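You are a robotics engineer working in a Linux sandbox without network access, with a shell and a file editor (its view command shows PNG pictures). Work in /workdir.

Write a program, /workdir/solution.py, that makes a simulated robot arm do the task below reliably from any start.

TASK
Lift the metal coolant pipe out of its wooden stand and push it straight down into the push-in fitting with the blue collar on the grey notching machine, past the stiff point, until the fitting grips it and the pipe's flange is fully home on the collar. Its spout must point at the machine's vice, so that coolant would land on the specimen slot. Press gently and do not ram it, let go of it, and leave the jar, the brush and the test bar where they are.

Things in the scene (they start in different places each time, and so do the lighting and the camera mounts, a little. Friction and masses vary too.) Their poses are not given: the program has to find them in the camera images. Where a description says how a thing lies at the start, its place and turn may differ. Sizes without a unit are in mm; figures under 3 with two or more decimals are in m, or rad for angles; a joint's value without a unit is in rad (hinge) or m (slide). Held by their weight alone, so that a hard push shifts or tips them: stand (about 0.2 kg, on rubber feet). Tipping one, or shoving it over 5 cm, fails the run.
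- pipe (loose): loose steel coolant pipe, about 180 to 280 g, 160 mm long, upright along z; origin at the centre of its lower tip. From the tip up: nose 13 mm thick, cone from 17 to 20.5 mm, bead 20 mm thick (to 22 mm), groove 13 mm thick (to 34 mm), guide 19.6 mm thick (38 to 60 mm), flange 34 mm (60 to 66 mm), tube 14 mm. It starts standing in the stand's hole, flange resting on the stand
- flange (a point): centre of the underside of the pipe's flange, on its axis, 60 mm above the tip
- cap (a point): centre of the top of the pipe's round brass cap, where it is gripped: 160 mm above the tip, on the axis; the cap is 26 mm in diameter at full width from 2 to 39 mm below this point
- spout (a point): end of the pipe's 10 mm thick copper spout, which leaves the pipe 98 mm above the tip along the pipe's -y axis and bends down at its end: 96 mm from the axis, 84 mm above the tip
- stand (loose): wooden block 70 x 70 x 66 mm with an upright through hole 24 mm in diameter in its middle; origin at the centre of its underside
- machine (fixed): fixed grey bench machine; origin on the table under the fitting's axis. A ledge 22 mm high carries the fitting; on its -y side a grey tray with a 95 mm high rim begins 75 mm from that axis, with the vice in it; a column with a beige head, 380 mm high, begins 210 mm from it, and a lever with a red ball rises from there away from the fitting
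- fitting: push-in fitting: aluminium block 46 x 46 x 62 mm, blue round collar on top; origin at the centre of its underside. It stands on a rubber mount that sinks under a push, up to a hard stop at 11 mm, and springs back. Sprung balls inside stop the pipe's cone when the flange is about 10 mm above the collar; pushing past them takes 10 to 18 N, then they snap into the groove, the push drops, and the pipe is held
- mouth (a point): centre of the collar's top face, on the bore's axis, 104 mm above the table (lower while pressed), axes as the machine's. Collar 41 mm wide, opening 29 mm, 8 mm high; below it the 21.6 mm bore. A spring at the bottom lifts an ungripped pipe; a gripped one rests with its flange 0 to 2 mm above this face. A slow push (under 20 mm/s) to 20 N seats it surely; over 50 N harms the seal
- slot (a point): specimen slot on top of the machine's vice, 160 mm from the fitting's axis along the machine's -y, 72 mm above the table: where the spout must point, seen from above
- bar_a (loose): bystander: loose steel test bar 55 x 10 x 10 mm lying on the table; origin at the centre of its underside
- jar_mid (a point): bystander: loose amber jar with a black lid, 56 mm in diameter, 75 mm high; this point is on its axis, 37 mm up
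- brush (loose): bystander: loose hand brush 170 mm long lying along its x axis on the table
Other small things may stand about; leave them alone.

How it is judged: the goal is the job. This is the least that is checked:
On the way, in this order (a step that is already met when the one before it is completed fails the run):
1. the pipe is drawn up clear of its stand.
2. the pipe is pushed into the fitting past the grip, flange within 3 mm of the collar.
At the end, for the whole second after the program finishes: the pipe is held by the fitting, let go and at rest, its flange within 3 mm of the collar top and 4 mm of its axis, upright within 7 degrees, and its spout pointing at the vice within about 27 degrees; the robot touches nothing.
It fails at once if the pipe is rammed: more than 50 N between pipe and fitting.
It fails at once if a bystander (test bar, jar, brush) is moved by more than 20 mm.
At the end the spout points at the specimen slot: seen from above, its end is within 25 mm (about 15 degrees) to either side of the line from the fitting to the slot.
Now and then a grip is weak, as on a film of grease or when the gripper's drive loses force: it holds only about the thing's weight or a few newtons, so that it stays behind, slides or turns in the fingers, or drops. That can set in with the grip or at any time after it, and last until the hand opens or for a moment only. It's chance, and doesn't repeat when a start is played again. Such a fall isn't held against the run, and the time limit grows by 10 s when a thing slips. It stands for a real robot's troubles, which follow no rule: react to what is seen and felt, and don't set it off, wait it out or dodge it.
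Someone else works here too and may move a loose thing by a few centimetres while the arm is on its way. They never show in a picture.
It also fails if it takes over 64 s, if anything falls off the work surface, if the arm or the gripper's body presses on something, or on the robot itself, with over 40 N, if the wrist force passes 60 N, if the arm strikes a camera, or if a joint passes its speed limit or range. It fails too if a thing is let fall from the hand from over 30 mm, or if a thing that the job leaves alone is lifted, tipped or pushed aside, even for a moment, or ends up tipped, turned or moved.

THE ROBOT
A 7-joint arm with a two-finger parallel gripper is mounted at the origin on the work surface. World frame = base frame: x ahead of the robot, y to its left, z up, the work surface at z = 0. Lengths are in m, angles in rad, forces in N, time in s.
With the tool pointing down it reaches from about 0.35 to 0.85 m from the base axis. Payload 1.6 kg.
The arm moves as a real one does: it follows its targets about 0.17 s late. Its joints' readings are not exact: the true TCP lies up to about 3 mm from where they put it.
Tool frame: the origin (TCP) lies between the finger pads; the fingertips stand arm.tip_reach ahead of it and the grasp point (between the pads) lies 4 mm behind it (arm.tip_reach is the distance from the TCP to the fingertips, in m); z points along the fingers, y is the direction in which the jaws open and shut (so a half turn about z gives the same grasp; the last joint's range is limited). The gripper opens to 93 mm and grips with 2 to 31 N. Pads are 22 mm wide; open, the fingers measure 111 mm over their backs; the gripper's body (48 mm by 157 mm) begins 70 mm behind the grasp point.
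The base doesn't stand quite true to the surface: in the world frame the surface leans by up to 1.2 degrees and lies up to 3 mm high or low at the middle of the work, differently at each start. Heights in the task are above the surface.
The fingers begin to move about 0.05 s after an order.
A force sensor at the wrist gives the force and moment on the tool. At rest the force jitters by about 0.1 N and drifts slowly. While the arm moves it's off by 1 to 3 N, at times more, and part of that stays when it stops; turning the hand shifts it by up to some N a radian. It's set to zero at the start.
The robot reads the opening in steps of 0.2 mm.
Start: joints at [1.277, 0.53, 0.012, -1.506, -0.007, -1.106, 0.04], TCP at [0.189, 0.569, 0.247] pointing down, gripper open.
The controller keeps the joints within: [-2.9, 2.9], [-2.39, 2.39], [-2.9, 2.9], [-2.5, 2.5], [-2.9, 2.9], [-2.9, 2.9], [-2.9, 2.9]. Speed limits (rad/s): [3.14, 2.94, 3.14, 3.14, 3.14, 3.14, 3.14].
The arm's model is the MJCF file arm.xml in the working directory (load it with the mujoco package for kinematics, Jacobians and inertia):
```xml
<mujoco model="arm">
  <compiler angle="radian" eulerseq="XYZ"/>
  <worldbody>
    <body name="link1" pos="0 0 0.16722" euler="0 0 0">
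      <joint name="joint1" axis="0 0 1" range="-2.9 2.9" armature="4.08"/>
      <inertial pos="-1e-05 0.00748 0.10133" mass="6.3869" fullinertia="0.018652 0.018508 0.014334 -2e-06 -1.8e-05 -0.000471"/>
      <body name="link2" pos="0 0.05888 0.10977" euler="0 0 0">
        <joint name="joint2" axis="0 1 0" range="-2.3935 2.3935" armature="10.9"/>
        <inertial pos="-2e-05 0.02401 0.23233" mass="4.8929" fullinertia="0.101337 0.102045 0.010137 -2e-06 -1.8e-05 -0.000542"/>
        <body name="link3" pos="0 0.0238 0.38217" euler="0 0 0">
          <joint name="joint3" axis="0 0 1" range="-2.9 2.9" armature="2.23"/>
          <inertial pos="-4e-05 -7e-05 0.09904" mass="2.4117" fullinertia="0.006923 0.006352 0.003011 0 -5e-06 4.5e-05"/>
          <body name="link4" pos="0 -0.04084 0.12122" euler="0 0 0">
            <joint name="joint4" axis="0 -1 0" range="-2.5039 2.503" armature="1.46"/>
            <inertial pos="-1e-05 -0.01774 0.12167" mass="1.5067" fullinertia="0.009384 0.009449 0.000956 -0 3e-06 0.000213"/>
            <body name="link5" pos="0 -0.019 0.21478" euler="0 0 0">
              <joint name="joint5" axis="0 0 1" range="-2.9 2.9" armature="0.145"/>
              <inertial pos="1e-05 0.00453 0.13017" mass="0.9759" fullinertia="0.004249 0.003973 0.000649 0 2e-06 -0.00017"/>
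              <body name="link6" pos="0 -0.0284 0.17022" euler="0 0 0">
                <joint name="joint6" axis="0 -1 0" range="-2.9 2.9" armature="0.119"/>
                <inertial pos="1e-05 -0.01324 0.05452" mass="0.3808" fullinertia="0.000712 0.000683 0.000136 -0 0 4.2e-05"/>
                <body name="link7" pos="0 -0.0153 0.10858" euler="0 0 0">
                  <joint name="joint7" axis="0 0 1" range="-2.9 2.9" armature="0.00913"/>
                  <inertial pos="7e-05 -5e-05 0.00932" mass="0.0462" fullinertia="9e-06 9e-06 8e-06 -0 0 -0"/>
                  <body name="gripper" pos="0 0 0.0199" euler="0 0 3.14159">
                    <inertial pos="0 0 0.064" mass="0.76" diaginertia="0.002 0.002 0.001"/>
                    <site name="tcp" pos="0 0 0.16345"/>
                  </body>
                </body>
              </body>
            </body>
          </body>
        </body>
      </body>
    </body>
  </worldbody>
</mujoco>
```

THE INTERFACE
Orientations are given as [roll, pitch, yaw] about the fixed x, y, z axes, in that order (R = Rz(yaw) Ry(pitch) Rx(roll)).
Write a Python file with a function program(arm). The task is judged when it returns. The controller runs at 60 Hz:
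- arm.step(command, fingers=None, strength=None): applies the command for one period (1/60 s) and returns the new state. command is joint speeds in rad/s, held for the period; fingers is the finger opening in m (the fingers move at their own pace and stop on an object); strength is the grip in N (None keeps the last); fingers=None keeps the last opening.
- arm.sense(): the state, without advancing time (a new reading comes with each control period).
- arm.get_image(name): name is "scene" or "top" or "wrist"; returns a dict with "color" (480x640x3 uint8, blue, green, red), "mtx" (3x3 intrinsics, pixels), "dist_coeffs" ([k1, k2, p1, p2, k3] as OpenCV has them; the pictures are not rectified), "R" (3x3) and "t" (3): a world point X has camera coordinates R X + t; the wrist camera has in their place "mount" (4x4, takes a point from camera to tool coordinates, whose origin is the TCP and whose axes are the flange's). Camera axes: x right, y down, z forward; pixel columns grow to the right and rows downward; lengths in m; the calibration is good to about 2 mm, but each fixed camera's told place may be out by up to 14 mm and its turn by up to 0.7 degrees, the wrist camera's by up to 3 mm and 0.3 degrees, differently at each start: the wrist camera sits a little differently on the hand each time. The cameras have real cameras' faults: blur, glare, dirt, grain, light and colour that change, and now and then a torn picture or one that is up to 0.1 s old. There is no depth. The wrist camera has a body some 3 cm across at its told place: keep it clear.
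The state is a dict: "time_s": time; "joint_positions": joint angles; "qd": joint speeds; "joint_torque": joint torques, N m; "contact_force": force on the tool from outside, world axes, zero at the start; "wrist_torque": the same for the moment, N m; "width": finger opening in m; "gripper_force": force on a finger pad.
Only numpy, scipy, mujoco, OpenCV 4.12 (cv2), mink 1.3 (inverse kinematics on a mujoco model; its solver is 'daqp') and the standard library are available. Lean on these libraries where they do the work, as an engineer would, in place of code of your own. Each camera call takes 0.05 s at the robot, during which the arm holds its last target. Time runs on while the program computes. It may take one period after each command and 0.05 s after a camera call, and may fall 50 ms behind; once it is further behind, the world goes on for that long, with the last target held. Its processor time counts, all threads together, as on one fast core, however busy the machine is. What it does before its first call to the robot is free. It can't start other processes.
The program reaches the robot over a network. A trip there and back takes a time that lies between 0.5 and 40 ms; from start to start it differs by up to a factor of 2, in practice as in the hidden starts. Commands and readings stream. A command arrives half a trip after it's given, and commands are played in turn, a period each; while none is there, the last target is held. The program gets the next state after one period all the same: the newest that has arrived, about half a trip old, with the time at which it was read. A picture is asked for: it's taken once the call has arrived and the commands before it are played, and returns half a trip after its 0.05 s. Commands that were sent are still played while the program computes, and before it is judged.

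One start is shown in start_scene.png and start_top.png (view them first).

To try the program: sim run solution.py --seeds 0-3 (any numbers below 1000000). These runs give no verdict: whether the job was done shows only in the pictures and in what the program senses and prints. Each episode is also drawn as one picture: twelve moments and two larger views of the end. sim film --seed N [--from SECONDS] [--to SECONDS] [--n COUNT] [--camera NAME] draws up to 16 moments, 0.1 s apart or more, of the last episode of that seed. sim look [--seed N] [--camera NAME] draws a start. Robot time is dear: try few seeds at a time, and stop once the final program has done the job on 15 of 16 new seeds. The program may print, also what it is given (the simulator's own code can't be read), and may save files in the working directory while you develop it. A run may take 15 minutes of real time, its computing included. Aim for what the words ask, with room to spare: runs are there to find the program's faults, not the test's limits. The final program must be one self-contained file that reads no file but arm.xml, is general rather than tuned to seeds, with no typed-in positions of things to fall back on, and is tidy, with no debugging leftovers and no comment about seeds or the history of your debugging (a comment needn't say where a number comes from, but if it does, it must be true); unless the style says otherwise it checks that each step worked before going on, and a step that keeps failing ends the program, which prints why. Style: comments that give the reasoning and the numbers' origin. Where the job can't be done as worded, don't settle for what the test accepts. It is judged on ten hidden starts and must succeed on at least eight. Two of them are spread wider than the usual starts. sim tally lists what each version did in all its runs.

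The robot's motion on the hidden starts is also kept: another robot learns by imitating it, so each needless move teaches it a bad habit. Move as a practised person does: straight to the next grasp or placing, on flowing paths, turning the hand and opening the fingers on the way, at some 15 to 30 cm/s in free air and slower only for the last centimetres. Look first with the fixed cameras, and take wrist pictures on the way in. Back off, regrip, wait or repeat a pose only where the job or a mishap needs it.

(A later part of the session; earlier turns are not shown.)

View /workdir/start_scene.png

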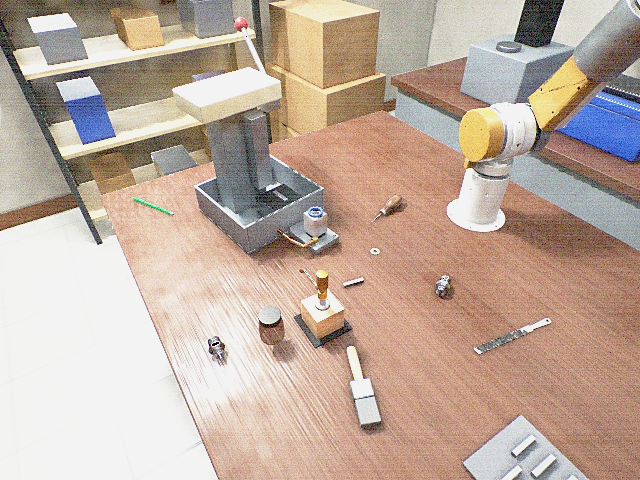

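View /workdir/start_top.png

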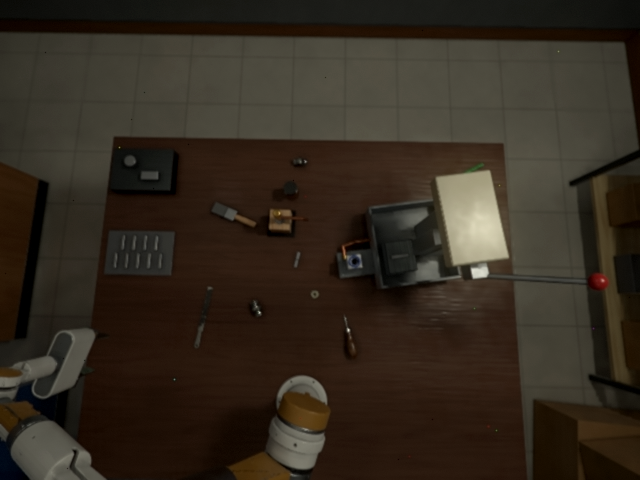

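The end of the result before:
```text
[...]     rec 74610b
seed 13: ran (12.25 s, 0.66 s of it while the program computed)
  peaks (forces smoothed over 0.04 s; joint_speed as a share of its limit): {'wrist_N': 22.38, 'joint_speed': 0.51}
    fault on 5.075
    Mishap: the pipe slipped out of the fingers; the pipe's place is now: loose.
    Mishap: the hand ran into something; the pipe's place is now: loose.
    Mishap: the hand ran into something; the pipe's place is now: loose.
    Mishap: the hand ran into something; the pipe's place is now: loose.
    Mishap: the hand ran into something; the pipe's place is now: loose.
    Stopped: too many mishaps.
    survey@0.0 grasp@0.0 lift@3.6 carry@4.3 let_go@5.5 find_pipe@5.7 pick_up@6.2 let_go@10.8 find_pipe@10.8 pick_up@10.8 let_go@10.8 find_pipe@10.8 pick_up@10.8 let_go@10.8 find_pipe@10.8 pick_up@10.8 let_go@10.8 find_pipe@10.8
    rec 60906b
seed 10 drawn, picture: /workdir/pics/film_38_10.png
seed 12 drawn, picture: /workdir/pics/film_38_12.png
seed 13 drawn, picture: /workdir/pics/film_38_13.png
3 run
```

View /workdir/pics/film_38_10.png

View /workdir/pics/film_38_12.png

View /workdir/pics/film_38_13.png

```bash
cd /workdir; python an.py "R=load('03175b');n=len(R['views']);sheet(R,range(n-12,n));fits(R);states(R,10,11,5)" | cut -c1-150| tail -32
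```

View /workdir/z1.png

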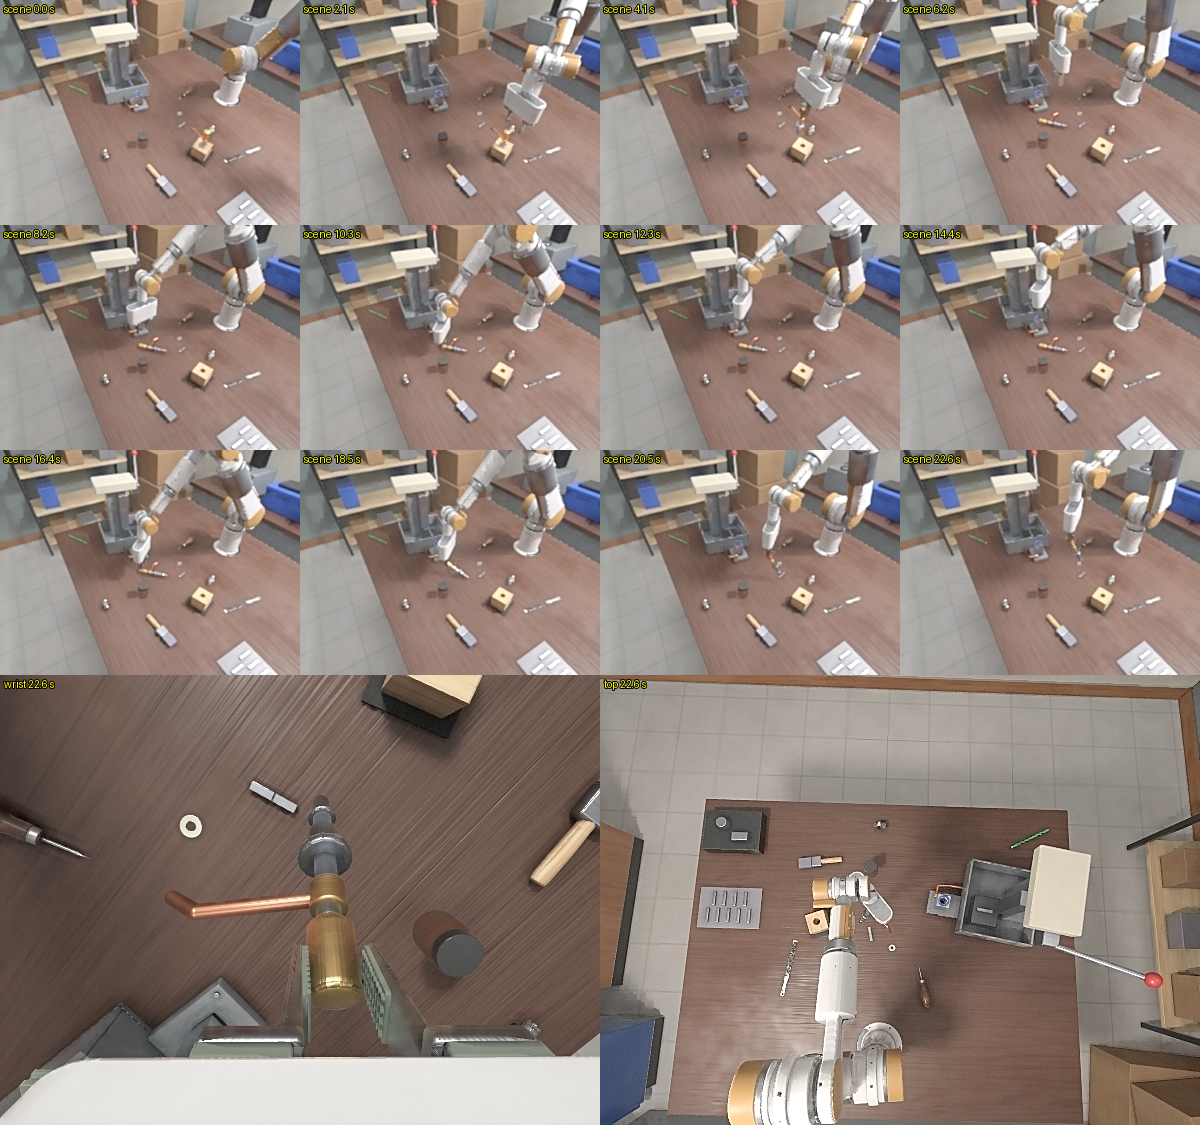

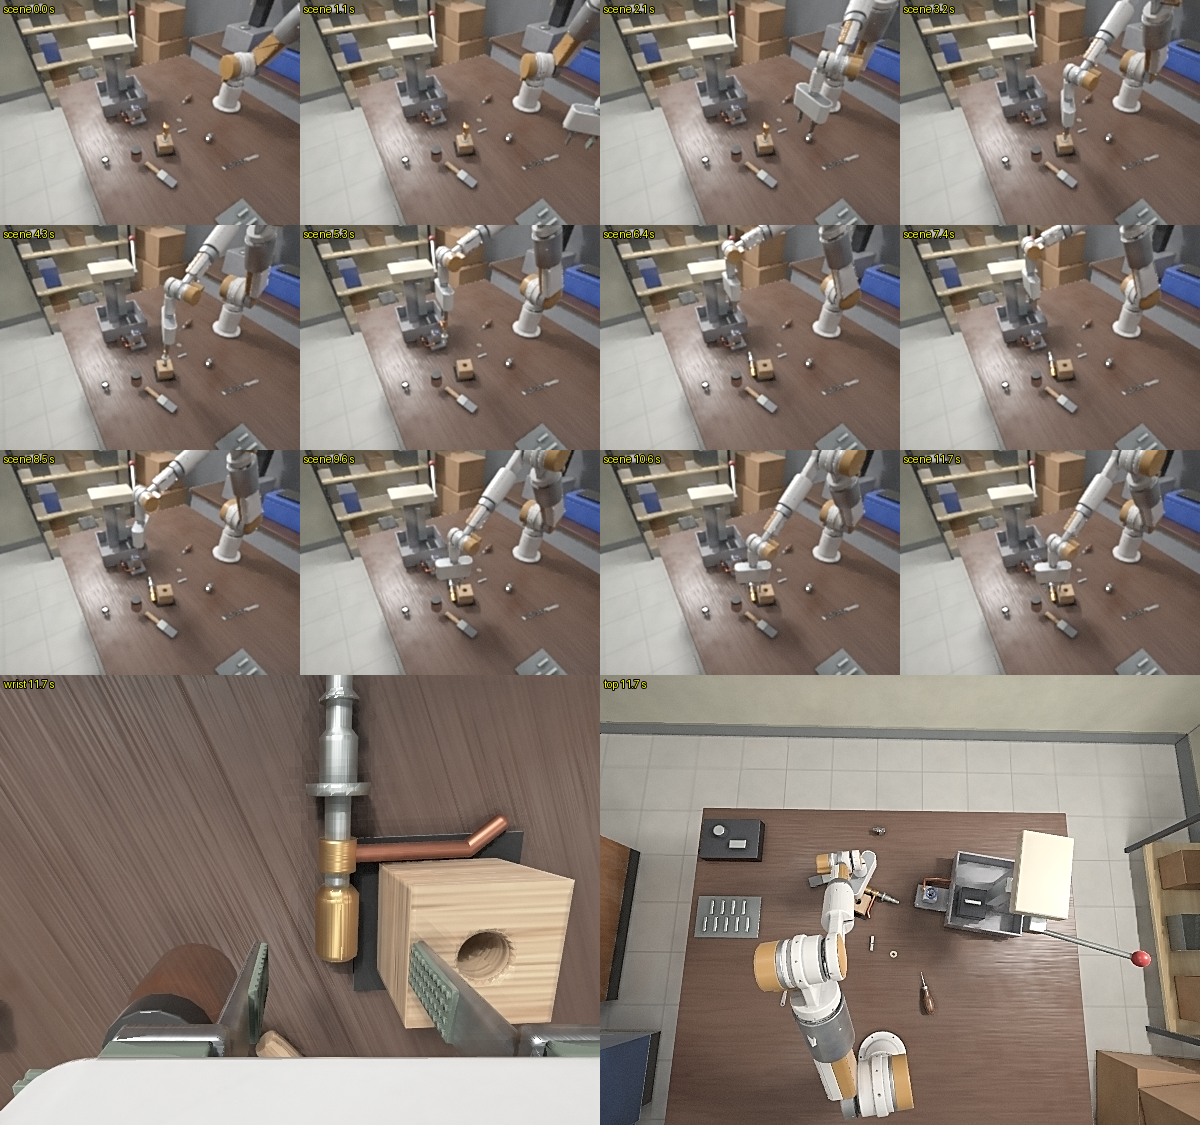

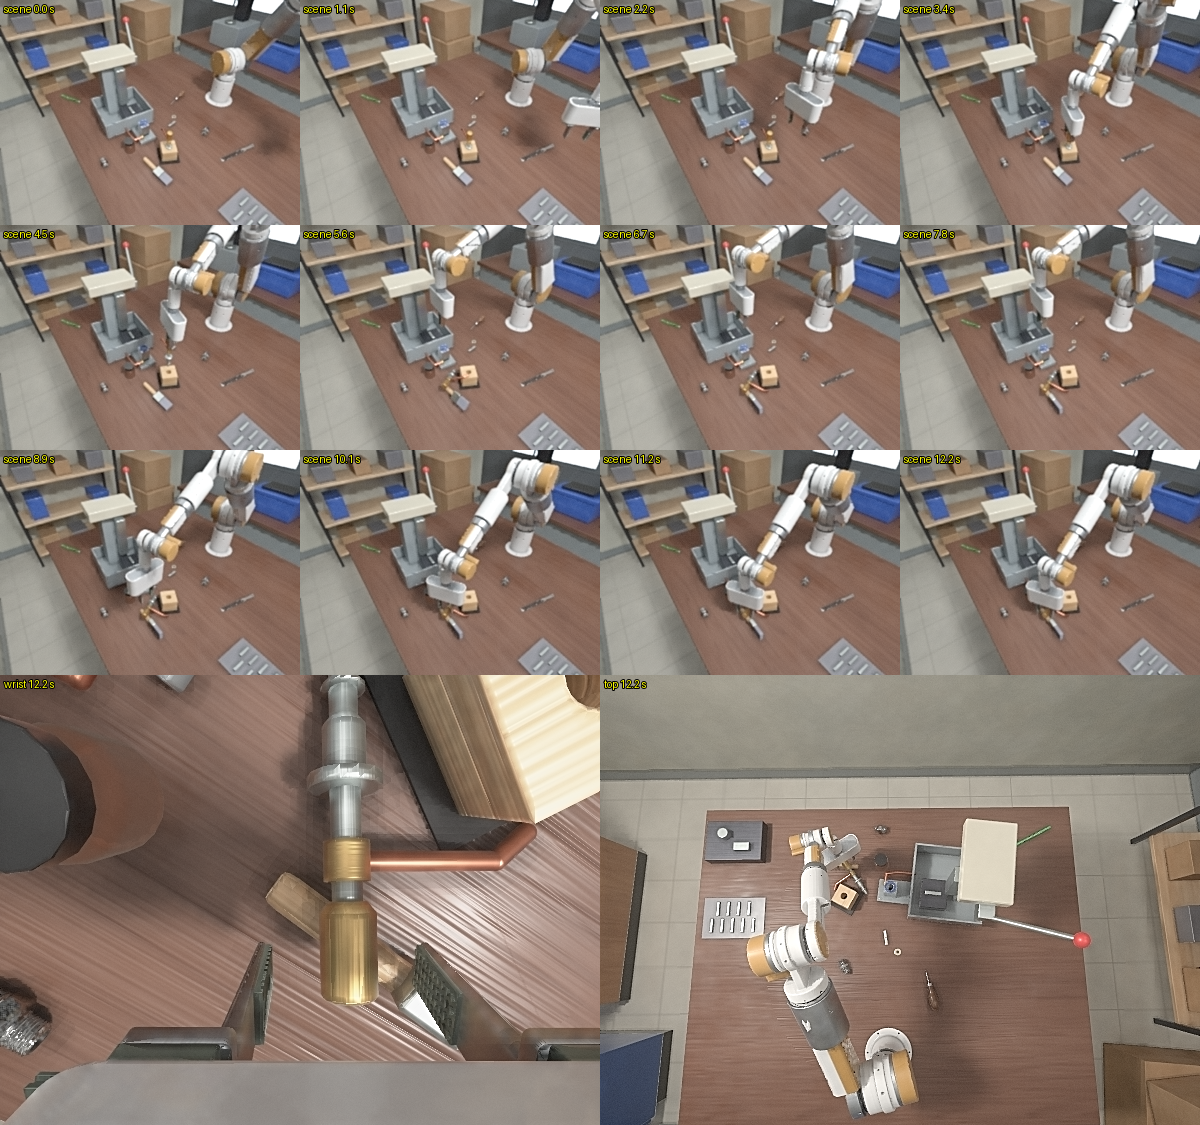

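```text
 7  3.33 pipe    [448.7 249.7  76.4] [-0.2  1.1 -4. ] 0.44  tcp [450.7 248.8 153. ] held [-1.8 -1.  76.7] [-0.1  0.9 -0. ]
 8  3.65 pipe    [449.5 251.3 124.1] [-0.1  1.4 -4. ] 0.38  tcp [452.1 249.6 202. ] held [-2.8 -1.5 77.9] [-0.1  1.5 -0. ]
 9  3.98 pipe    [452.6 240.3 169.1] [ 0.1  1.2 -6.4] 0.42  tcp [454.8 238.8 246.4] held [-2.6 -1.  77.3] [-0.1  1.4 -0. ]
10  4.29 pipe    [465.8 174.4 179.1] [  0.    1.2 -10.4] 0.45  tcp [467.9 173.2 256.3] held [-2.4 -0.7 77.2] [-0.   1.3 -0. ]
11  4.61 pipe    [482.   90.5 180. ] [ -0.1   1.2 -11. ] 0.48  tcp [484.1  89.2 257.4]
12  5.97 lying   [537.7 -18.   18.7] [95.6 86.9 47.6] 0.38  tcp [513.2 -65.  270.3]
13  8.12 lying   [536.4 -22.4  17.3] [94.1 86.2 45.6] 0.50  tcp [592.8 -77.  139.2]
14  8.43 lying   [537.5 -23.4  18.1] [132.8  86.8  84.3] 0.43  tcp [592.4 -80.1 125.6]
15  8.76 lying   [537.4 -24.9  17. ] [-114.9   81.5 -163.4] 0.38  tcp [591.6 -81.9 101.5]
16  9.07 lying   [537.7 -24.6  17.7] [158.   85.1 110.6] 0.34  tcp [591.4 -83.   85.9]
17 13.39 lying   [535.9 -26.6  18.3] [-111.2   88.8 -158.4] 0.49  tcp [586.9 -78.6 270.1]
18 13.88 lying   [536.  -26.4  18.6] [-109.4   87.4 -156.6] 0.47  tcp [587.  -78.6 270.6]
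19 14.20 lying   [536.6 -26.7  18. ] [-108.1   86.8 -155.5] 0.51  tcp [590.3 -82.4 265. ]
20 14.52 lying   [536.3 -26.5  17.2] [-109.5   87.3 -156.4] 0.41  tcp [590.7 -85.2 227. ]
21 14.84 lying   [536.4 -26.1  16.4] [-110.1   87.6 -157.3] 0.37  tcp [591.2 -85.3 188.6]
22 15.16 lying   [537.1 -25.5  14.9] [ -95.1   86.1 -143.3] 0.41  tcp [591.4 -85.3 151.7]
23 15.47 lying   [537.1 -25.2  11.4] [ -79.1   86.5 -127.9] 0.36  tcp [591.2 -85.4 113.8]
24 15.79 lying   [538.  -25.4  12.1] [ -94.    85.1 -143.1] 0.35  tcp [591.2 -85.3  92.4]
25 16.11 lying   [538.2 -24.9  10.9] [ -96.3   80.9 -146.2] 0.38  tcp [591.  -85.3  76.1]
26 21.11 pipe    [499.5  16.7 182.1] [ -0.2   4.2 130.8] 0.25  tcp [498.7  19.7 263.9] held [-2.6 -1.6 81.8] [-0.   4.1 -0. ]
10.03 [591.  -83.4  35.7] [590.5 -83.3  27. ] [-0.5  0.2 -0.8] [ 0.1 -0.1 -0. ] 50.0 0.0
10.11 [591.  -83.4  31.5] [590.5 -83.3  22.9] [-1.  -0.9  0.1] [ 0.2 -0.1 -0.2] 50.0 0.0
10.19 [591.  -83.4  27.4] [590.5 -83.3  19.9] [-0.2 -0.4  0.1] [-0.   0.1 -0.1] 50.0 0.0
10.28 [590.9 -83.4  23.5] [590.5 -83.3  18.3] [-0.4 -0.5  0.6] [-0.   0.1 -0. ] 50.0 0.0
10.36 [590.7 -83.4  20.6] [590.5 -83.3  17.6] [ 0.3 -0.3 -0.6] [ 0.  0. -0.] 50.0 0.0
10.44 [590.8 -83.4  19. ] [590.5 -83.3  17.4] [-0.  -0.5 -0.3] [ 0.   0.2 -0. ] 48.8 0.0
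10.53 [590.9 -83.4  18.5] [590.5 -83.3  17.3] [-0.2 -0.3 -0.3] [ 0.   0.1 -0.2] 31.4 0.0
10.61 [591.  -83.5  18.4] [590.4 -83.3  17.8] [-0.4 -0.1  0.7] [0.3 0.2 0.1] 25.7 5.9
10.69 [591.1 -83.5  18.4] [590.3 -83.1  21.6] [-0.6  0.   0.6] [0.4 0.5 0.2] 25.7 5.9
10.78 [590.8 -83.4  19. ] [589.8 -82.6  26.9] [-0.5 -0.6  0.1] [-0.3 -0.1  0.1] 25.5 6.0
10.86 [590.2 -83.1  22.1] [589.  -81.7  33. ] [-0.6 -0.5  0.7] [ 0.3 -0.6 -0.3] 24.7 6.1
10.94 [590.4 -82.7  28. ] [587.9 -80.4  39.5] [ 0.8 -0.1  6.4] [ 0.4 -1.  -0.2] 18.4 7.0
```

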